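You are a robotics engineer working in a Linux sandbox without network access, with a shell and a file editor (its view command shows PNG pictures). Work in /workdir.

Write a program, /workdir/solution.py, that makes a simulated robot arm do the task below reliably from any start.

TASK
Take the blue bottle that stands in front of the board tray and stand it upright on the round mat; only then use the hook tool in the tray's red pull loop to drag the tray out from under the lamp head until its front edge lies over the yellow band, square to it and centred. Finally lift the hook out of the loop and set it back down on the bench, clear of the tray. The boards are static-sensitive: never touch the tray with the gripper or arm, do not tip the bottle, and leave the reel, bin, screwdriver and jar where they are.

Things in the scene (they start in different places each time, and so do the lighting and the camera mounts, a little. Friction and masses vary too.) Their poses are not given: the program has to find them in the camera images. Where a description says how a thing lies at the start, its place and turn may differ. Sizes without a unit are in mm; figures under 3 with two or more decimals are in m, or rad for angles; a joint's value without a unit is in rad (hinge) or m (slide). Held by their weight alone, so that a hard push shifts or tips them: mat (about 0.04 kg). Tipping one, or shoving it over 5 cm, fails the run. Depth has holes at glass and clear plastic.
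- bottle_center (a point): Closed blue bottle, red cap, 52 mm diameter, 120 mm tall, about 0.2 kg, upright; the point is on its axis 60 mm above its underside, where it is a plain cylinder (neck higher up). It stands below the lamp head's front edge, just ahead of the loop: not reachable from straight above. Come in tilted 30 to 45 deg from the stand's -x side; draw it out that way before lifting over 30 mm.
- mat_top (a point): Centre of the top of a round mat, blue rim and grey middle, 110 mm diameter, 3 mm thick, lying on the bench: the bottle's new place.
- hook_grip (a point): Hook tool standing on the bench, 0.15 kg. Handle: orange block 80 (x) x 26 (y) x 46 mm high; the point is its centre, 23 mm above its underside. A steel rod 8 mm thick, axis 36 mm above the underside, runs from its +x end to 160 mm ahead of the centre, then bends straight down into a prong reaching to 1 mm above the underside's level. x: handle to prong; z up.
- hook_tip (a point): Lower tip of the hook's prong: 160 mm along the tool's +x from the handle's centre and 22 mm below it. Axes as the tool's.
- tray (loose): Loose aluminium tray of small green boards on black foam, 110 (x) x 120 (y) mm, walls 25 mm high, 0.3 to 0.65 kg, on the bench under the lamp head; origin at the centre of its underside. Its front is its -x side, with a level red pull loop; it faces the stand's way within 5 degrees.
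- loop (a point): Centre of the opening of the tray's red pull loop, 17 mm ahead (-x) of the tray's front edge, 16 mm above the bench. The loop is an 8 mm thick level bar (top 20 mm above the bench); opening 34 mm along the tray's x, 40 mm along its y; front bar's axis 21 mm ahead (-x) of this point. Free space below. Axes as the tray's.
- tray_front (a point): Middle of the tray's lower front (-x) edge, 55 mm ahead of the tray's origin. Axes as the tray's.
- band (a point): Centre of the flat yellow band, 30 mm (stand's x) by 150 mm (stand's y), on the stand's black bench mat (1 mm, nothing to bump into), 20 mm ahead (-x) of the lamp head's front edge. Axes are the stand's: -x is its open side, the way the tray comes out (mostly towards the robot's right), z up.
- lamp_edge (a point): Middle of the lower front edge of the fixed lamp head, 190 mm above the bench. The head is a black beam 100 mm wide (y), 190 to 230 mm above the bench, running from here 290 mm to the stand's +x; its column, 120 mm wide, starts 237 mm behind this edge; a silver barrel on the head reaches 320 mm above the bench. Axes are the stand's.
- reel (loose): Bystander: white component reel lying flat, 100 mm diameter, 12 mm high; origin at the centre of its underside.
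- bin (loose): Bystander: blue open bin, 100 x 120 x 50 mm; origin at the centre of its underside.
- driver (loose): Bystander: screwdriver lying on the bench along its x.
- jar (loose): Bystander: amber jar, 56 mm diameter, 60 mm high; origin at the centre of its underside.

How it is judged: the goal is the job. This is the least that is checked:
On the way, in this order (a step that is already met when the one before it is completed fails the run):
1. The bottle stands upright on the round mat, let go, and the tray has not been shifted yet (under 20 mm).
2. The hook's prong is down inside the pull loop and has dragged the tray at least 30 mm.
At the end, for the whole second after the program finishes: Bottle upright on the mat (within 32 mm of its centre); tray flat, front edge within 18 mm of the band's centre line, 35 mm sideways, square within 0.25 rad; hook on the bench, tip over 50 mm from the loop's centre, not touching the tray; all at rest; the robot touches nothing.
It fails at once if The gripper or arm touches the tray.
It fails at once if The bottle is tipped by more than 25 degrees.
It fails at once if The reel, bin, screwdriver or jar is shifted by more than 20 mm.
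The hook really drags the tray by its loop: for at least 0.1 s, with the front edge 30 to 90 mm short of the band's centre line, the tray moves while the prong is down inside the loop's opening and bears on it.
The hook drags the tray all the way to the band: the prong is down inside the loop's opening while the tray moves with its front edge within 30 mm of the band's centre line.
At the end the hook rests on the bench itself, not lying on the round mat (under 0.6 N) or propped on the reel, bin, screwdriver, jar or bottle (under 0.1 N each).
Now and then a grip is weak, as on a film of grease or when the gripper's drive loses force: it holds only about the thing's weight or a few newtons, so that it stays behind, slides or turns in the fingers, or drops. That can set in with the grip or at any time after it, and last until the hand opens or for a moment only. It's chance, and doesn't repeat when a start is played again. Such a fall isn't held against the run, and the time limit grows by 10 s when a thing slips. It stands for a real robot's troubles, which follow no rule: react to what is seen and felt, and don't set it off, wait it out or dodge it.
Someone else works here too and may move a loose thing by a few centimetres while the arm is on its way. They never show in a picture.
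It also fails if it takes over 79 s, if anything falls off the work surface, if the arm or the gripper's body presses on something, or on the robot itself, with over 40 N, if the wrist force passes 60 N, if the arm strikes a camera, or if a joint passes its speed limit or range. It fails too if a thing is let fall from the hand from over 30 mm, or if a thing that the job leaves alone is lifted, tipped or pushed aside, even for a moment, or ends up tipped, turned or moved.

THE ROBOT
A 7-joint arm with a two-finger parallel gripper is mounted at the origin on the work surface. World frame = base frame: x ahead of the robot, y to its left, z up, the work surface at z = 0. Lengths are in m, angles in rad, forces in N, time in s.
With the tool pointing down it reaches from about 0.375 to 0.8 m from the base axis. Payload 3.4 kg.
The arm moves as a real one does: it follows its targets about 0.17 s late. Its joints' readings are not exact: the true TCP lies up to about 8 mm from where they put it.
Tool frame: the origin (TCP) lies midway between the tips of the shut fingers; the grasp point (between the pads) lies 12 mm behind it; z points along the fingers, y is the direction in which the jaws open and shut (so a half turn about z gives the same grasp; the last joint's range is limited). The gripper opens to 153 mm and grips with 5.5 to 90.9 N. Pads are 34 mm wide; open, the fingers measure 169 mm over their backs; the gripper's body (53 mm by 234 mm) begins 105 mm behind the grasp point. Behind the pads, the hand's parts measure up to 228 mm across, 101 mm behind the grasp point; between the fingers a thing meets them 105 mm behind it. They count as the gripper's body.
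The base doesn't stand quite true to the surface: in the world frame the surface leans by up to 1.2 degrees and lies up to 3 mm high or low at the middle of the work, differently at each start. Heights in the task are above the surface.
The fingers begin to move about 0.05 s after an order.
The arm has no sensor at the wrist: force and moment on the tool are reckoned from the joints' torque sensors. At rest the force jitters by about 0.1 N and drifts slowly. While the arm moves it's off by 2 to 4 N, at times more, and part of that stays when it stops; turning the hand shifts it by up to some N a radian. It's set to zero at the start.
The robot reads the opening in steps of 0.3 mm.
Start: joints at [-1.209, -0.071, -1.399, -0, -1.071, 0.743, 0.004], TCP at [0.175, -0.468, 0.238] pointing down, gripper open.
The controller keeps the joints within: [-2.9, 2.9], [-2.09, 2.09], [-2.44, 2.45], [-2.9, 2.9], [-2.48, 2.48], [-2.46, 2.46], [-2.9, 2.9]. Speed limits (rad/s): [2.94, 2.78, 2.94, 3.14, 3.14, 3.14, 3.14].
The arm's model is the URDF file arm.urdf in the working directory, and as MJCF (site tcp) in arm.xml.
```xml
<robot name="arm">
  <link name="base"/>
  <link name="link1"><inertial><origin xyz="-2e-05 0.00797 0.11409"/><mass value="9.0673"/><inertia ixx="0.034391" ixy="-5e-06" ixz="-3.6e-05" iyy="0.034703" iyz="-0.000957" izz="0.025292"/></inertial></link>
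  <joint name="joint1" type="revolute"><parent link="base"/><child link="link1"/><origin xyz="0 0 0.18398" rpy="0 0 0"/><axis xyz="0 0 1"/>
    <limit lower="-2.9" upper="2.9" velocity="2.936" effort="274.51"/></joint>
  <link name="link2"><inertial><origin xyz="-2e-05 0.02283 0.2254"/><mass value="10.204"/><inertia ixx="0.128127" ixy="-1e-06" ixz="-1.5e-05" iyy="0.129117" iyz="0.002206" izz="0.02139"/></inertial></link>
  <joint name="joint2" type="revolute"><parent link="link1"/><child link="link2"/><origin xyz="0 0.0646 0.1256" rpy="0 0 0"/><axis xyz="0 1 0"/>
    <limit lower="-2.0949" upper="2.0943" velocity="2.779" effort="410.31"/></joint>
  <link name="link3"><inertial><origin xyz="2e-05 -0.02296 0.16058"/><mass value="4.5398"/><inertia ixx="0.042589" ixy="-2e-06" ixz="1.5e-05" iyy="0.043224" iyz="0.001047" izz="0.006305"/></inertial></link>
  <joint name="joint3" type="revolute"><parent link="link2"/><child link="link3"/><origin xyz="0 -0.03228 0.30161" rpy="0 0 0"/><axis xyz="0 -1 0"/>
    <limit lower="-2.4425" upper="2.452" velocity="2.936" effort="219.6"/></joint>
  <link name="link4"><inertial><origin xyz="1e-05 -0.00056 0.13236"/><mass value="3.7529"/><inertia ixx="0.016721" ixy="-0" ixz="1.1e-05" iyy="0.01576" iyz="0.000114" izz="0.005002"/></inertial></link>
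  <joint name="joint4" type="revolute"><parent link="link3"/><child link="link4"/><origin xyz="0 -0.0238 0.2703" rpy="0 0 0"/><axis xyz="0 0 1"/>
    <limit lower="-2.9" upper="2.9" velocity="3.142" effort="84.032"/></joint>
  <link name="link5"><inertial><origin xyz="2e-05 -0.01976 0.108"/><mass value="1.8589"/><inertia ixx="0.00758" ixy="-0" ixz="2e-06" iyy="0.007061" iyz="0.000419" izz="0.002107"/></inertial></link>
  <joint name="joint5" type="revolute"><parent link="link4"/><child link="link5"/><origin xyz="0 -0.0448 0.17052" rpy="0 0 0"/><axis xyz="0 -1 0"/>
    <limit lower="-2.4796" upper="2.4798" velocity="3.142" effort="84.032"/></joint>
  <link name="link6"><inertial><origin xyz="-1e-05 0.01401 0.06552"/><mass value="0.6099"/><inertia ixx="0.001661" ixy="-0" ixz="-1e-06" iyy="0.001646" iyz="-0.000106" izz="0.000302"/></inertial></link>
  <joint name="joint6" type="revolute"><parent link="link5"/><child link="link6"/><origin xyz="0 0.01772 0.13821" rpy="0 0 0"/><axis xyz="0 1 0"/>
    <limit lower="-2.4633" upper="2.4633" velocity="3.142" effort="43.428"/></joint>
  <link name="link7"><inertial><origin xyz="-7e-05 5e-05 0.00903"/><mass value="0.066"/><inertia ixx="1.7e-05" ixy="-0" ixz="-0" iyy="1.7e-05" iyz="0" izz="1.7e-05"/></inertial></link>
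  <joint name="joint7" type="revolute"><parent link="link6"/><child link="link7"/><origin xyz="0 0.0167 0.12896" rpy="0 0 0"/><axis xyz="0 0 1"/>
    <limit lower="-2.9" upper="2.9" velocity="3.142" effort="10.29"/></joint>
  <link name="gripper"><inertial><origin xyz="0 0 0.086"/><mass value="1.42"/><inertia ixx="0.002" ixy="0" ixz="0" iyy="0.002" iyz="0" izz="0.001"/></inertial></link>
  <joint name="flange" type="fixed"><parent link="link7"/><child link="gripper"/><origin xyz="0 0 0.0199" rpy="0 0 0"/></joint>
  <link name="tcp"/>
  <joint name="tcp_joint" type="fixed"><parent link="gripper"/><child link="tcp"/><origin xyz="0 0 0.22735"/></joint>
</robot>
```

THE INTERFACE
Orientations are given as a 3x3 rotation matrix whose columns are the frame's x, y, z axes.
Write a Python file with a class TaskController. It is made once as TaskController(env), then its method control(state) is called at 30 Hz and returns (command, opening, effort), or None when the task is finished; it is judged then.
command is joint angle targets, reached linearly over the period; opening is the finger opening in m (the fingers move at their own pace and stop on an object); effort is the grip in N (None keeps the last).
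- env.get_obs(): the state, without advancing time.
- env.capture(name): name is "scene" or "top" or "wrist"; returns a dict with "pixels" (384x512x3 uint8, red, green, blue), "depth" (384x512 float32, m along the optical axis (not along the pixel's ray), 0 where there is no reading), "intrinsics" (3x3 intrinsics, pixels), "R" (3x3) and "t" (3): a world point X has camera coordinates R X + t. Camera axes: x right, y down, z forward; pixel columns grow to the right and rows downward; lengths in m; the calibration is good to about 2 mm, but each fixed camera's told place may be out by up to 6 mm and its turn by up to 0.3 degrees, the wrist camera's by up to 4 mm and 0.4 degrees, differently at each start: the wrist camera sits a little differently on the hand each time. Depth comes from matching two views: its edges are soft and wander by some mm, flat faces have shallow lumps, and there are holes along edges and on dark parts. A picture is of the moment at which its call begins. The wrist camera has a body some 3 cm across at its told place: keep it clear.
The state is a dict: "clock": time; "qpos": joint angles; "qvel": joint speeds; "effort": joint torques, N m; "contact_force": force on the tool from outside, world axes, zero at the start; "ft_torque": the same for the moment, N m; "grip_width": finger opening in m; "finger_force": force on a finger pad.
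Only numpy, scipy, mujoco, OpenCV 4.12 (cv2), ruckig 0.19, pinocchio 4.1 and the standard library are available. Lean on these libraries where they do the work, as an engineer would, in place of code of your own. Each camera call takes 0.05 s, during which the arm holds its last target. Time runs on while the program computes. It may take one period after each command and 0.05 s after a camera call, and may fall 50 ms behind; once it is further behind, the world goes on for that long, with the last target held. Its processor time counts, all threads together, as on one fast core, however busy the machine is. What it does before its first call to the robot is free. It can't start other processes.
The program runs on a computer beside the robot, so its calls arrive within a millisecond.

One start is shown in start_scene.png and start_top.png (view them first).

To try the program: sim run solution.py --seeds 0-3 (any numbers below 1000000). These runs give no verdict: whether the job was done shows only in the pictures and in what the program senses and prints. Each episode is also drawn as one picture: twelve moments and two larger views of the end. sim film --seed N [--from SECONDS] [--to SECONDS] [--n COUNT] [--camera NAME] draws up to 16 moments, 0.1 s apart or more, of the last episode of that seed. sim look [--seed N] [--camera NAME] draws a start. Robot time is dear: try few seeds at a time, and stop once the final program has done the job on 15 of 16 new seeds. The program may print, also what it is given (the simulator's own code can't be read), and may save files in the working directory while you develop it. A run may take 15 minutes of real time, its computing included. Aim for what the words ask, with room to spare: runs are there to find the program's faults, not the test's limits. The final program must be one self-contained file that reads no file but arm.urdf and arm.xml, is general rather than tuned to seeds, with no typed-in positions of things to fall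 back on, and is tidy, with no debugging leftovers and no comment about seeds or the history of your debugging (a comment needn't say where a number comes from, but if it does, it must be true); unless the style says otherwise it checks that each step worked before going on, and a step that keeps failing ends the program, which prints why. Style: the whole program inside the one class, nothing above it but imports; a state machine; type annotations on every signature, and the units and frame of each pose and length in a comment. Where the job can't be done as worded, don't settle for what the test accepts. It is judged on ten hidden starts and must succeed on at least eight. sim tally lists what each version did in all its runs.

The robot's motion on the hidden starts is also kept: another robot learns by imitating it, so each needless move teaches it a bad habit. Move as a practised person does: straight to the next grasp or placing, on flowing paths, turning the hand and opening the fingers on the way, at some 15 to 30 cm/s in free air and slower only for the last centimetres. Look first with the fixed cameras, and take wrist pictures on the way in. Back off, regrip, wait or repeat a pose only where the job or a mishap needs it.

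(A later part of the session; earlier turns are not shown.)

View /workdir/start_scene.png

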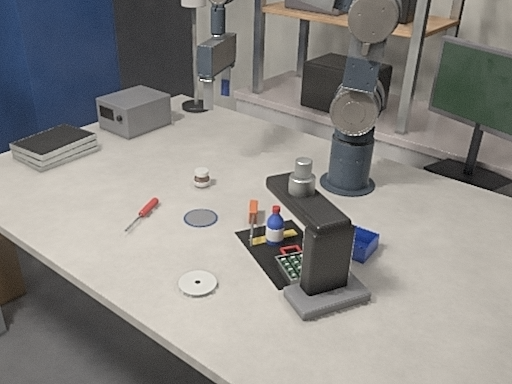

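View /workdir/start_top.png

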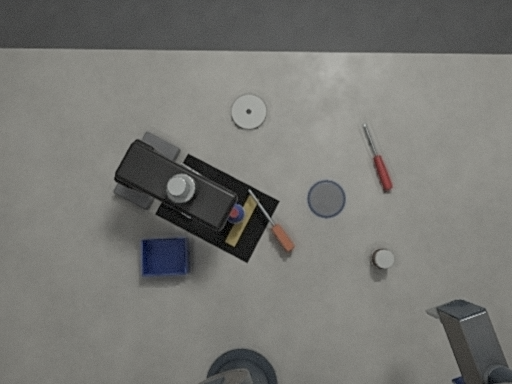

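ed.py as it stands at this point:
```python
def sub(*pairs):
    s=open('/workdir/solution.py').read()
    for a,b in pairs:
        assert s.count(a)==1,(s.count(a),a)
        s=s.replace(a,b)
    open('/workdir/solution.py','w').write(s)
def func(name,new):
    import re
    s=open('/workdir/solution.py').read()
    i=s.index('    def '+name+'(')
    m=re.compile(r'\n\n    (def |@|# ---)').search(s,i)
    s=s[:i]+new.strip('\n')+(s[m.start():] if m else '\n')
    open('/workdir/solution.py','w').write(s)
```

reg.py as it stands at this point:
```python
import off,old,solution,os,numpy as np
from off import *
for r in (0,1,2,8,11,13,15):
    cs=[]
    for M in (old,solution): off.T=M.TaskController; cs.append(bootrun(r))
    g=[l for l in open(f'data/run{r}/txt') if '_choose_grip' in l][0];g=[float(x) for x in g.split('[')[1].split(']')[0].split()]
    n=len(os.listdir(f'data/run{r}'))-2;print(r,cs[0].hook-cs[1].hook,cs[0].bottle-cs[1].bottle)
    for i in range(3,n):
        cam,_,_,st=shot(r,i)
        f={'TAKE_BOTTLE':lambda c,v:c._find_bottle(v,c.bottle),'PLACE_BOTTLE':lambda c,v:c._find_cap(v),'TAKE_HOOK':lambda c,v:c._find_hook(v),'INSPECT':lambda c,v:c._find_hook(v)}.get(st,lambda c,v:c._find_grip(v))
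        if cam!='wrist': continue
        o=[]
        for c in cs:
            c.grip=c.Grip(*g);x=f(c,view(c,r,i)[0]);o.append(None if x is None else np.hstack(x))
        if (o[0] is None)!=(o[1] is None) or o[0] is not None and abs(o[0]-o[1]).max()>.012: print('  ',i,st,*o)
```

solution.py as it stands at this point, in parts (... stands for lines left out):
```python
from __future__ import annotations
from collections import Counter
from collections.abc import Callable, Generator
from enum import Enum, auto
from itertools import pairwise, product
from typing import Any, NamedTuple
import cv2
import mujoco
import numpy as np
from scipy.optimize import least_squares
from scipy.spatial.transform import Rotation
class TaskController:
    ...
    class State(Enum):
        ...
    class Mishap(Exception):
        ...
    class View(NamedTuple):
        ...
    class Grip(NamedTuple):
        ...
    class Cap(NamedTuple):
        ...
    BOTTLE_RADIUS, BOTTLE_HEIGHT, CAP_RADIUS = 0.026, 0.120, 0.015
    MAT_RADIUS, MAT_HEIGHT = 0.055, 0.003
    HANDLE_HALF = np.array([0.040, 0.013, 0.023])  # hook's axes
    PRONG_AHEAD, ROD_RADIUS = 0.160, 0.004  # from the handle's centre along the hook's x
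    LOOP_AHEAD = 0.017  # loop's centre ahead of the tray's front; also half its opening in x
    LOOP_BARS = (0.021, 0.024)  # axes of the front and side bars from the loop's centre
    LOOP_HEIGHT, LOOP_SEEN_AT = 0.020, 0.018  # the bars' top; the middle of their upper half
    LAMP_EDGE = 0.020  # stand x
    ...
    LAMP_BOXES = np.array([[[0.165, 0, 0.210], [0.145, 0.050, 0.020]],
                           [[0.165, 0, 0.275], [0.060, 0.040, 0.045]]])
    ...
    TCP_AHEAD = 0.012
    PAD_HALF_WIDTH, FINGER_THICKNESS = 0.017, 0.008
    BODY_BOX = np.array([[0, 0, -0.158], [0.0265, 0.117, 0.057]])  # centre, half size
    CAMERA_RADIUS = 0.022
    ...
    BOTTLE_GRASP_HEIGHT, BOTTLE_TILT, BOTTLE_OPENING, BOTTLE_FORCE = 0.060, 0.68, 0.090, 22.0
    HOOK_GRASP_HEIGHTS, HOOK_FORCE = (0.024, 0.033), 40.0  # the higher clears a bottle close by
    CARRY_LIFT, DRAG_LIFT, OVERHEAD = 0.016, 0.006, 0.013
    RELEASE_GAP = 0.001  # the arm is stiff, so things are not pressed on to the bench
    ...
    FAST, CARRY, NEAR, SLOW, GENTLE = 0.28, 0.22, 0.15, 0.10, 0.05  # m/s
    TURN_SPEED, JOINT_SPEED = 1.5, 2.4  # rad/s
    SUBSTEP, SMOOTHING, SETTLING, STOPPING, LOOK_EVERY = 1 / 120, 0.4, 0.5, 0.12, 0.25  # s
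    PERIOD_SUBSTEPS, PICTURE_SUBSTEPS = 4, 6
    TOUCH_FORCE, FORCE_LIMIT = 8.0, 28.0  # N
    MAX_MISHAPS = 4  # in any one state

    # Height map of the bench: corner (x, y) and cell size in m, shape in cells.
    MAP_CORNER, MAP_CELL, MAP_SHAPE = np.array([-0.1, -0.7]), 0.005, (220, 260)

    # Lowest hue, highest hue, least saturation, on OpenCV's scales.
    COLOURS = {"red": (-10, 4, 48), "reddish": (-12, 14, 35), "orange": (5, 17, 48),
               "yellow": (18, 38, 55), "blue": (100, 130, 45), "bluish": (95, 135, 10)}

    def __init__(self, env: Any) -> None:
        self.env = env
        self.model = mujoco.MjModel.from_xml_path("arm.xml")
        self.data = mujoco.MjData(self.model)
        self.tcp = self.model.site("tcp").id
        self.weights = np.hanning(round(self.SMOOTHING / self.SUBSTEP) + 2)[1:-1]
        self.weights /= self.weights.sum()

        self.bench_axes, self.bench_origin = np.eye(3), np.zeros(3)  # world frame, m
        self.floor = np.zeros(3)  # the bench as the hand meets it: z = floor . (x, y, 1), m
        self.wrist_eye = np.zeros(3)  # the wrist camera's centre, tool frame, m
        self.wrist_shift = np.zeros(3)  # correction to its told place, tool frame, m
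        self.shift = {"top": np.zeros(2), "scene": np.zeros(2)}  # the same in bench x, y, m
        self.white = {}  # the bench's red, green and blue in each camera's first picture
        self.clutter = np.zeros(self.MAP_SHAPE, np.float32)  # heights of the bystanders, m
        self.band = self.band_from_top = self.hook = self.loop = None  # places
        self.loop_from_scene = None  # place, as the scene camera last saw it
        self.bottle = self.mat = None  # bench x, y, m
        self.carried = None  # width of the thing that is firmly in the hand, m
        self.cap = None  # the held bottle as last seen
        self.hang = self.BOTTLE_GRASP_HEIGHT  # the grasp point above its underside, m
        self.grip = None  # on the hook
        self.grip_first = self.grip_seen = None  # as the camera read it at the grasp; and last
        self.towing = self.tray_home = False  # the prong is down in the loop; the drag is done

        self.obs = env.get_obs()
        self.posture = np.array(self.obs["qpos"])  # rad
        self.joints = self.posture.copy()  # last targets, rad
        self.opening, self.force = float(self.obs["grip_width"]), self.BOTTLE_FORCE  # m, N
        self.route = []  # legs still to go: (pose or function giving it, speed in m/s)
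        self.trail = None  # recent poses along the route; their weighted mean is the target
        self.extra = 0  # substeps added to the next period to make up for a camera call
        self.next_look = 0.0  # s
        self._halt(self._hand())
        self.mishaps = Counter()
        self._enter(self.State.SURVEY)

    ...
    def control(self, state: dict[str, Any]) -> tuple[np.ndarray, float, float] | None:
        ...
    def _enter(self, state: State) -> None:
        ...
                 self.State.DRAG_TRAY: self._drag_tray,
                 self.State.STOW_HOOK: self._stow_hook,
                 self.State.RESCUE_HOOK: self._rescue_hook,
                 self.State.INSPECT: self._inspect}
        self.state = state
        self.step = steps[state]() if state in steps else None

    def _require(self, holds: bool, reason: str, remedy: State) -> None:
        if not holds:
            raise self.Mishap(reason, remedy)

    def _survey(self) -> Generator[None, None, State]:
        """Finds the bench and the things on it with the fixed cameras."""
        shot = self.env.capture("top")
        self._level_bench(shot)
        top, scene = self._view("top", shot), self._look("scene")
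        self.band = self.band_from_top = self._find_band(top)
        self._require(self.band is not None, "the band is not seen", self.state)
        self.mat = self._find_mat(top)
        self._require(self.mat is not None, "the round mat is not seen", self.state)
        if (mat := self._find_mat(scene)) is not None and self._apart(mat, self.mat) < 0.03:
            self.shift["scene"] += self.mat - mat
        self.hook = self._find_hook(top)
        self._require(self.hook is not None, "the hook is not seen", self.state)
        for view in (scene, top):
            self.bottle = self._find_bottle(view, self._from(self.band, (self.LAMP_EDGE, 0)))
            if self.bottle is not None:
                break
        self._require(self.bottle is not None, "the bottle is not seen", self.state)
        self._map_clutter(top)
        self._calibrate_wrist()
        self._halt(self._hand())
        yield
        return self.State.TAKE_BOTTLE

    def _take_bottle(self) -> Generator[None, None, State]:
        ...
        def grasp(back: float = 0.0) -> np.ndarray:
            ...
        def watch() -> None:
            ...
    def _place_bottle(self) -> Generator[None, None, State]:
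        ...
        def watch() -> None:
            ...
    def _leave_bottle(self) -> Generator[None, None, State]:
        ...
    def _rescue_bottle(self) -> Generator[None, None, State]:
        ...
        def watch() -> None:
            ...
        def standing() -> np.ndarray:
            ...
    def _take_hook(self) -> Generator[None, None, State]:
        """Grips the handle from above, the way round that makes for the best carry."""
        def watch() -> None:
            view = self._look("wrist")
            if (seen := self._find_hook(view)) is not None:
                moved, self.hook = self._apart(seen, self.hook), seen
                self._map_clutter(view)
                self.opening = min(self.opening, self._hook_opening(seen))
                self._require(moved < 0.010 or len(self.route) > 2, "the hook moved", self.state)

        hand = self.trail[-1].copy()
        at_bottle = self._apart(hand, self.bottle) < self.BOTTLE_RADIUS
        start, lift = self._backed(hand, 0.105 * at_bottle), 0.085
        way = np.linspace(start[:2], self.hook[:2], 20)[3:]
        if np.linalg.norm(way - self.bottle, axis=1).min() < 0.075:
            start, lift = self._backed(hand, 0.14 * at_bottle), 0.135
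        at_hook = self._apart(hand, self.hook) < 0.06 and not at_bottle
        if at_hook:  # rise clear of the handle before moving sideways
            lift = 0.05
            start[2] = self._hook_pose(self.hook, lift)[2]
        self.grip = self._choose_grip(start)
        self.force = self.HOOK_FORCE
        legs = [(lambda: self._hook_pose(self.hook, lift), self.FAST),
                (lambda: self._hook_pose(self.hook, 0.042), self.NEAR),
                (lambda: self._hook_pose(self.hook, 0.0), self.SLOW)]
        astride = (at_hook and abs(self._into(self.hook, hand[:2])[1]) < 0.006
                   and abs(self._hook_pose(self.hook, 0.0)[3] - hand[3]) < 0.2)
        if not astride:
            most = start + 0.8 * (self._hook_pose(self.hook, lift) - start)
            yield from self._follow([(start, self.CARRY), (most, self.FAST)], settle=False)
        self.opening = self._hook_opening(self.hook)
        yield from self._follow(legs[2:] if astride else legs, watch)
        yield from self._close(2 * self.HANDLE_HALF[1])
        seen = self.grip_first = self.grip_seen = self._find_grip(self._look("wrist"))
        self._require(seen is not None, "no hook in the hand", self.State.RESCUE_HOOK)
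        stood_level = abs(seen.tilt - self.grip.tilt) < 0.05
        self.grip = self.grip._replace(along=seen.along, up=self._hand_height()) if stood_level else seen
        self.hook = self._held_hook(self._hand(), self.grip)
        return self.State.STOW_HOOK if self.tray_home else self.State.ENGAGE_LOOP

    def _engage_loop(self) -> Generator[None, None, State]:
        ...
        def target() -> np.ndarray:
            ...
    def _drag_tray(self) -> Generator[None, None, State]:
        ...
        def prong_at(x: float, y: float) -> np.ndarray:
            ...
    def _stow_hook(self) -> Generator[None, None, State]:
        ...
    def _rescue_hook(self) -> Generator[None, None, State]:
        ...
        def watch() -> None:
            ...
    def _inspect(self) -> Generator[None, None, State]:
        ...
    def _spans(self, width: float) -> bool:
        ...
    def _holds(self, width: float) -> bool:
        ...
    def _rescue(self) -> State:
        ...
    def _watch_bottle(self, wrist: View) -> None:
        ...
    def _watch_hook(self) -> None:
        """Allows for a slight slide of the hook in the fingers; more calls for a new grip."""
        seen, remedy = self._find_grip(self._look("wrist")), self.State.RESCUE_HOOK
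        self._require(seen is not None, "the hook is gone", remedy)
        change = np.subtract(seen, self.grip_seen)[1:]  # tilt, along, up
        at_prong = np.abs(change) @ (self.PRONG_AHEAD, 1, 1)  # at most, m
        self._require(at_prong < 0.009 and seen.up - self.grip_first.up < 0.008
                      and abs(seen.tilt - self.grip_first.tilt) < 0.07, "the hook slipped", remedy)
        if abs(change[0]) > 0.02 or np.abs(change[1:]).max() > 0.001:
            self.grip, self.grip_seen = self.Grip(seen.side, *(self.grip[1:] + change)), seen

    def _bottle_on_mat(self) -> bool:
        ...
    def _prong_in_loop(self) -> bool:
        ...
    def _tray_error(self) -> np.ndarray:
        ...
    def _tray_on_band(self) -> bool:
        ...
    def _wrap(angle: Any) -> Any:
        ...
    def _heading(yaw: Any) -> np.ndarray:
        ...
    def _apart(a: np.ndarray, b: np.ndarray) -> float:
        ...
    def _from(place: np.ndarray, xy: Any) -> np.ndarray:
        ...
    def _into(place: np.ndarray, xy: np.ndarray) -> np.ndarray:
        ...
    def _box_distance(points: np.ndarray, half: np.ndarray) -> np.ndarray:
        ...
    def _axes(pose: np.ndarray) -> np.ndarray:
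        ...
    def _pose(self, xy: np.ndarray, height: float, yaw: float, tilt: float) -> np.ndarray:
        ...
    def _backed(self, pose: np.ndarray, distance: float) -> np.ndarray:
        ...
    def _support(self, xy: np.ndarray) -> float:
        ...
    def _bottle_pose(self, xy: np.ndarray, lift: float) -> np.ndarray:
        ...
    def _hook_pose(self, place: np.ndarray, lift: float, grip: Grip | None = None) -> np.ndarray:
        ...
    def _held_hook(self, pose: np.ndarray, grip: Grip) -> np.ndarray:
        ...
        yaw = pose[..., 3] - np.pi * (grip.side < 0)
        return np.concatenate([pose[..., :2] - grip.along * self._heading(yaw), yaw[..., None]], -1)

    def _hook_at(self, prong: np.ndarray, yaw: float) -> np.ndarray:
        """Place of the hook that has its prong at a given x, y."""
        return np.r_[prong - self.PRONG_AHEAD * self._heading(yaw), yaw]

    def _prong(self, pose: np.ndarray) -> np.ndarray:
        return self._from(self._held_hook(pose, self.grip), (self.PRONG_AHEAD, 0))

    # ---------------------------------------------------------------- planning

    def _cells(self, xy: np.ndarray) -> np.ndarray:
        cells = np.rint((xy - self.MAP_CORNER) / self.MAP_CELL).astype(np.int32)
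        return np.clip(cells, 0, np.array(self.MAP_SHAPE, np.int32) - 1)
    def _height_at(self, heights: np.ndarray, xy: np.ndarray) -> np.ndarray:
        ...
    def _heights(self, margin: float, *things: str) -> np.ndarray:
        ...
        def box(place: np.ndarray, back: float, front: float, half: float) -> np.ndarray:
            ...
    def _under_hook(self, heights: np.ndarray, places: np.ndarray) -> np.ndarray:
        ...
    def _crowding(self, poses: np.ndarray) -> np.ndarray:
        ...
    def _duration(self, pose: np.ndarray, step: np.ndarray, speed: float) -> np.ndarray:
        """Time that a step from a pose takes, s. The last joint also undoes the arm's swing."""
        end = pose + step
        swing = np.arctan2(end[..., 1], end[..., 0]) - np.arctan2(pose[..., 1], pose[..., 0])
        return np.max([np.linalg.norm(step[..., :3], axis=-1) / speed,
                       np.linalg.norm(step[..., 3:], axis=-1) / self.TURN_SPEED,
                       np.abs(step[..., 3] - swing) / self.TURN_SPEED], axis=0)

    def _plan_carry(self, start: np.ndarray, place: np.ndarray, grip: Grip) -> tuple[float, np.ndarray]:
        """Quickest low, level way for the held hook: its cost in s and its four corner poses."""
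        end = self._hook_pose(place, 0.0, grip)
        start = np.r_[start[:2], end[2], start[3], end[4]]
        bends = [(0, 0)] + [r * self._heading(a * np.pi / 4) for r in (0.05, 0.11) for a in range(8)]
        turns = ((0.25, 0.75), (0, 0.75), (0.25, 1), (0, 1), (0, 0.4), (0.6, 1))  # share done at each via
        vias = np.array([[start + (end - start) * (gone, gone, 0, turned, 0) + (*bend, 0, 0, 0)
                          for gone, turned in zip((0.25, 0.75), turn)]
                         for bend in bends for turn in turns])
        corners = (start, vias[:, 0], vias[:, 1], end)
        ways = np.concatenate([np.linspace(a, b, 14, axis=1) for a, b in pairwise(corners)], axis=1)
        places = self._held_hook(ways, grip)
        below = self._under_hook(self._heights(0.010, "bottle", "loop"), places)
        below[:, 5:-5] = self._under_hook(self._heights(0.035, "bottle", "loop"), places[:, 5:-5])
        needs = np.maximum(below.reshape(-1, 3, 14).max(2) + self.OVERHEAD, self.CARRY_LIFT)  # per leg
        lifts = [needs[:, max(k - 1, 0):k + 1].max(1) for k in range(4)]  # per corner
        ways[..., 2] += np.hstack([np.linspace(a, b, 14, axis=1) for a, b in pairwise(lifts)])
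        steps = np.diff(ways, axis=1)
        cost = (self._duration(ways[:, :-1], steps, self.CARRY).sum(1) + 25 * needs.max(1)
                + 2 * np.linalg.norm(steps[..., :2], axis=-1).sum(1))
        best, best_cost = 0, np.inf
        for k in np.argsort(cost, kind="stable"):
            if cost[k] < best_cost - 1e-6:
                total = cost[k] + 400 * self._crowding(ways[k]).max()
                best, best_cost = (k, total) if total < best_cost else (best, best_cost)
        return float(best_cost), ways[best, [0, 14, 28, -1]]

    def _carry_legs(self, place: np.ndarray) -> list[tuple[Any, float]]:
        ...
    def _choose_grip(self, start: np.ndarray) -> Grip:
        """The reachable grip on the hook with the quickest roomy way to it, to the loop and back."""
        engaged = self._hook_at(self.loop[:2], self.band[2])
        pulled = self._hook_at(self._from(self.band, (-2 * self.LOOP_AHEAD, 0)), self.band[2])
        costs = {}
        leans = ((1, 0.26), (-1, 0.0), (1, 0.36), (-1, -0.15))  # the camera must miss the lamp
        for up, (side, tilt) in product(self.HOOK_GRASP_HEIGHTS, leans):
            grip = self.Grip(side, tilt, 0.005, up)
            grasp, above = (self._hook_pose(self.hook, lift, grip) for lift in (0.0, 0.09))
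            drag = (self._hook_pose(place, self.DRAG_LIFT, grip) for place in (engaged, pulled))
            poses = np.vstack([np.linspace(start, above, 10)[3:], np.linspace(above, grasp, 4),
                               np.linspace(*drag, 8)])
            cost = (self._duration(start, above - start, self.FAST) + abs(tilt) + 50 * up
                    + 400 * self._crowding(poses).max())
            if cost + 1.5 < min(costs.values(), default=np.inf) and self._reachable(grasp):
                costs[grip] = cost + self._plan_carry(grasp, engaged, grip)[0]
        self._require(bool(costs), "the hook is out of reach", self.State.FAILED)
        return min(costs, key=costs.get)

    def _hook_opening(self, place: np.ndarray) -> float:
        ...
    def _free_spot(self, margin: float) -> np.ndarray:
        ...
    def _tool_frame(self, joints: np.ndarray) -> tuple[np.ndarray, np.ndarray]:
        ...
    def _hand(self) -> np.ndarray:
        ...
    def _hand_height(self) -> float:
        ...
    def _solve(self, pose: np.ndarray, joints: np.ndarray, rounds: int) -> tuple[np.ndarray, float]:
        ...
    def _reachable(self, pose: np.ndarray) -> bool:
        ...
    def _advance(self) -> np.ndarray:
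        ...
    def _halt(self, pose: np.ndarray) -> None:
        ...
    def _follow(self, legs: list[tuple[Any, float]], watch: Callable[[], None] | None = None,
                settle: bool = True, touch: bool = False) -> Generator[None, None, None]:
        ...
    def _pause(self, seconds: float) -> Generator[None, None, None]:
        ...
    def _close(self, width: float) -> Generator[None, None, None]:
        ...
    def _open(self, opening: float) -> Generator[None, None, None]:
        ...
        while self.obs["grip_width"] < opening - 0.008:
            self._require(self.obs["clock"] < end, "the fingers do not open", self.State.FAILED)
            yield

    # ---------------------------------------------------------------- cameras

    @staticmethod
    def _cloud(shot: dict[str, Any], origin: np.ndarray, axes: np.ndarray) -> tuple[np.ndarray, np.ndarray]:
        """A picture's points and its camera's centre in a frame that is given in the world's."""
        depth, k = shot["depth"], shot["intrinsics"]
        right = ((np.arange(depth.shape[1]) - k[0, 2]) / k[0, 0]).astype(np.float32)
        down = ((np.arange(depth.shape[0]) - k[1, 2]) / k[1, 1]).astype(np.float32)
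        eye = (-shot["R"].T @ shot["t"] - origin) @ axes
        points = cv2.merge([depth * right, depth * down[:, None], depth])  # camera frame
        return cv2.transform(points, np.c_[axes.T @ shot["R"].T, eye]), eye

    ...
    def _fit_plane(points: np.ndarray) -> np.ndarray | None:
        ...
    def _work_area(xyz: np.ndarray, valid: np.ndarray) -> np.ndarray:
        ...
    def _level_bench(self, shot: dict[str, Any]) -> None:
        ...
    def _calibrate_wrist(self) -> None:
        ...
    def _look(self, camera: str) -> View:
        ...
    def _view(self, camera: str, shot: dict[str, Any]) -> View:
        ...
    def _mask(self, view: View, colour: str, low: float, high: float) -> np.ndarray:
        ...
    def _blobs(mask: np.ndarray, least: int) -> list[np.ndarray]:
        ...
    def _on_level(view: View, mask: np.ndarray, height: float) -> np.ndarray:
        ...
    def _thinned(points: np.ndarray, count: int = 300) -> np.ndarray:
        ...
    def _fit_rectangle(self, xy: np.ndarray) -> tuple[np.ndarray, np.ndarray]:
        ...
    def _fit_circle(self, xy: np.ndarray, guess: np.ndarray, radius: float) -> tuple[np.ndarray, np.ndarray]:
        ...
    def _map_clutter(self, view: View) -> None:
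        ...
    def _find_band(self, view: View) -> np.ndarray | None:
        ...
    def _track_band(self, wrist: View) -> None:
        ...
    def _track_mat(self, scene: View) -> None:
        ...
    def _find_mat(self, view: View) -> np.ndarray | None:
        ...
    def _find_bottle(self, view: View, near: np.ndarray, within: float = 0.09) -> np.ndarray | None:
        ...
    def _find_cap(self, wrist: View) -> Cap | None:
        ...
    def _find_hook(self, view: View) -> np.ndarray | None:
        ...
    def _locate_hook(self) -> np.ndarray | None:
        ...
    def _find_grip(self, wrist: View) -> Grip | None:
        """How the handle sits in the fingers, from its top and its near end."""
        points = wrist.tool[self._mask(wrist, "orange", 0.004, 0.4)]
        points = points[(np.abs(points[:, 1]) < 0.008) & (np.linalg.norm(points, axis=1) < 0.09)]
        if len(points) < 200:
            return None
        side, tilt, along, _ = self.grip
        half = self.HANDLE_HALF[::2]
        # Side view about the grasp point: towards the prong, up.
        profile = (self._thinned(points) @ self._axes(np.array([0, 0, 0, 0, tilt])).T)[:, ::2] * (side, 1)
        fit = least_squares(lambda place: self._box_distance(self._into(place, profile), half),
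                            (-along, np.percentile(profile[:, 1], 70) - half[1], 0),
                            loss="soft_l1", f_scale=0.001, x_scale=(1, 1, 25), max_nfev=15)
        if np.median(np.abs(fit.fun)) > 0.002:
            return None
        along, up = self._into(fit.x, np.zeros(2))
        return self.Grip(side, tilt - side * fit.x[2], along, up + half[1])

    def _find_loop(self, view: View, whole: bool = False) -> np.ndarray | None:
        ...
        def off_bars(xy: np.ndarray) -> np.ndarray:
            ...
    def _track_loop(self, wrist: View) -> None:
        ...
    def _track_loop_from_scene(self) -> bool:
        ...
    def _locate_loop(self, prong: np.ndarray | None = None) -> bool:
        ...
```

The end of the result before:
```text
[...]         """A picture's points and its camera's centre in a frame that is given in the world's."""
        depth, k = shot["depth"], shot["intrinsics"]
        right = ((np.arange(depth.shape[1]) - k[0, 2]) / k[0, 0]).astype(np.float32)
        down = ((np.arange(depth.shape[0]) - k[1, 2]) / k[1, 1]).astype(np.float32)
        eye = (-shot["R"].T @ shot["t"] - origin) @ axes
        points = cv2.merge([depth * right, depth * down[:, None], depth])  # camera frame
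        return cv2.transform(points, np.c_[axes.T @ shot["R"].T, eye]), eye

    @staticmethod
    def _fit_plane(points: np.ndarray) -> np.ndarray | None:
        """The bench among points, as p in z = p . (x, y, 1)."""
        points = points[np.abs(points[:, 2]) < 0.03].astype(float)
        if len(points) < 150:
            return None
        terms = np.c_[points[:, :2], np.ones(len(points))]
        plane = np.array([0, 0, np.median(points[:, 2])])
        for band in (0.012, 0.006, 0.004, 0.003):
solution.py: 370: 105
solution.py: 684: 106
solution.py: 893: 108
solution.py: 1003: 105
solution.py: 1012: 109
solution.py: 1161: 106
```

```bash
cd /workdir; cat > e11.py <<'E'
from ed import *
sub(('''        fit = least_squares(lambda place: self._box_distance(self._into(place, profile), half),
                            (-along, np.percentile(profile[:, 1], 70) - half[1], 0),
''','''        guess = (side * (np.percentile(side * profile[:, 0], 98) - half[0]),
                 np.percentile(profile[:, 1], 70) - half[1], 0)  # the handle's centre and pitch
        fit = least_squares(lambda place: self._box_distance(self._into(place, profile), half), guess,
'''),('side, tilt, along, _ = self.grip','side, tilt = self.grip.side, self.grip.tilt'),
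('''                self._halt(self._hand())
                return
''','''                self._halt(self._hand())
                yield
                return
'''),
('''        self._require(at_prong < 0.009 and seen.up - self.grip_first.up < 0.008
                      and abs(seen.tilt - self.grip_first.tilt) < 0.07, "the hook slipped", remedy)
''','''        in_all = np.abs(np.subtract(seen, self.grip_first)[1:])
        self._require(at_prong < 0.009 and np.all(in_all < (0.07, 0.012, 0.008)),
                      "the hook slipped", remedy)
'''),
('''        stood_level = abs(seen.tilt - self.grip.tilt) < 0.05
        self.grip = self.grip._replace(along=seen.along, up=self._hand_height()) if stood_level else seen
''','''        if abs(seen.tilt - self.grip.tilt) < 0.05:  # it stands level on the bench
            seen = seen._replace(tilt=self.grip.tilt, up=self._hand_height())
        self.grip = seen
'''),
('''        turns = ((0.25, 0.75), (0, 0.75), (0.25, 1), (0, 1), (0, 0.4), (0.6, 1))  # share done at each via
''','''        turns = ((0.25, 0.75), (0, 0.75), (0.25, 1), (0, 1), (0, 0.4), (0.6, 1))
'''),
('''        bends = [(0, 0)]''','''        # Each way has two vias: their offset from the straight line, and the share of the turn done.
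        bends = [(0, 0)]'''),
('''    def _cloud(shot: dict[str, Any], origin: np.ndarray, axes: np.ndarray) ->''','''    def _cloud(shot: dict[str, Any], origin: np.ndarray,
               axes: np.ndarray) ->'''),
('''    def _plan_carry(self, start: np.ndarray, place: np.ndarray, grip: Grip)''','''    def _plan_carry(self, start: np.ndarray, place: np.ndarray,
                    grip: Grip)'''),
('cost[k] + 400 * self','cost[k] + self.CROWDING_COST * self'),('+ 400 * self._crowding(poses)','+ self.CROWDING_COST * self._crowding(poses)'),
('''.sum(1) + 25 * needs.max(1)
                + 2 * np''','''.sum(1)
                + self.LIFT_COST * needs.max(1)
                + self.LENGTH_COST * np'''),
('''abs(tilt) + 50 * up
                    + self.CROWDING''','''abs(tilt)
                    + self.SHALLOW_COST * up + self.CROWDING'''),
('''            if cost + 1.5 < min(costs.values(), default=np.inf) and self._reachable(grasp):
''','''            may_win = cost + self.LEAST_CARRY_COST < min(costs.values(), default=np.inf)
            if may_win and self._reachable(grasp):
'''),
('''    # Height map of the bench''','''    # Planning costs, s per m: of lacking room, of gripping high, of lifting, of path length.
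    CROWDING_COST, SHALLOW_COST, LIFT_COST, LENGTH_COST = 400.0, 50.0, 25.0, 2.0
    LEAST_CARRY_COST = 1.5  # s

    # Height map of the bench'''),
('''    def _require(self, holds: bool, reason: str, remedy: State) -> None:
''','''    def _require(self, holds: bool, reason: str, remedy: State) -> None:
        """Leaves the present state for the remedy unless a check holds."""
'''),
('''    def _prong(self, pose: np.ndarray) -> np.ndarray:
''','''    def _prong(self, pose: np.ndarray) -> np.ndarray:
        """Bench x, y of the held hook's prong."""
'''),
)
E
python3 e11.py; awk 'length>104{print FNR": "$0}' solution.py; export OMP_NUM_THREADS=1 OPENBLAS_NUM_THREADS=1; python3 reg.py; python3 fuzz.py | grep -c "FAILED\|Traceback\|->"
```

```text
1017:         return points[np.linspace(0, len(points) - 1, min(count, len(points))).astype(int)].astype(float)
1026:     def _fit_circle(self, xy: np.ndarray, guess: np.ndarray, radius: float) -> tuple[np.ndarray, np.ndarray]:
1175:         profile = (self._thinned(points) @ self._axes(np.array([0, 0, 0, 0, tilt])).T)[:, ::2] * (side, 1)
0 [-0.    -0.    -0.004] [-0.  0.]
   43 RESCUE_HOOK [ 1.     0.278 -0.002  0.011] [1.    0.28  0.006 0.057]
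   44 RESCUE_HOOK [ 1.     0.275 -0.002  0.011] [1.    0.273 0.007 0.057]
   45 RESCUE_HOOK [ 1.     0.274 -0.002  0.01 ] [1.    0.274 0.006 0.056]
   52 ENGAGE_LOOP [ 1.     0.272 -0.01   0.024] [1.    0.272 0.013 0.024]
   55 ENGAGE_LOOP [ 1.     0.281 -0.01   0.024] [1.    0.274 0.013 0.024]
1 [0.    0.    0.002] [0. 0.]
   34 TAKE_HOOK None [ 0.445 -0.318  1.906]
2 [ 0.  0. -0.] [ 0. -0.]
   59 TAKE_HOOK [ 0.421 -0.159  1.095] [ 0.421 -0.159  1.112]
   60 TAKE_HOOK [ 0.421 -0.159  1.094] [ 0.421 -0.159  1.106]
8 [0.    0.    0.001] [-0.  0.]
11 [ 0.     0.001 -0.005] [-0.  0.]
13 [ 0.    -0.    -0.001] [ 0. -0.]
15 [-0.     0.001 -0.009] [0. 0.]
0
```

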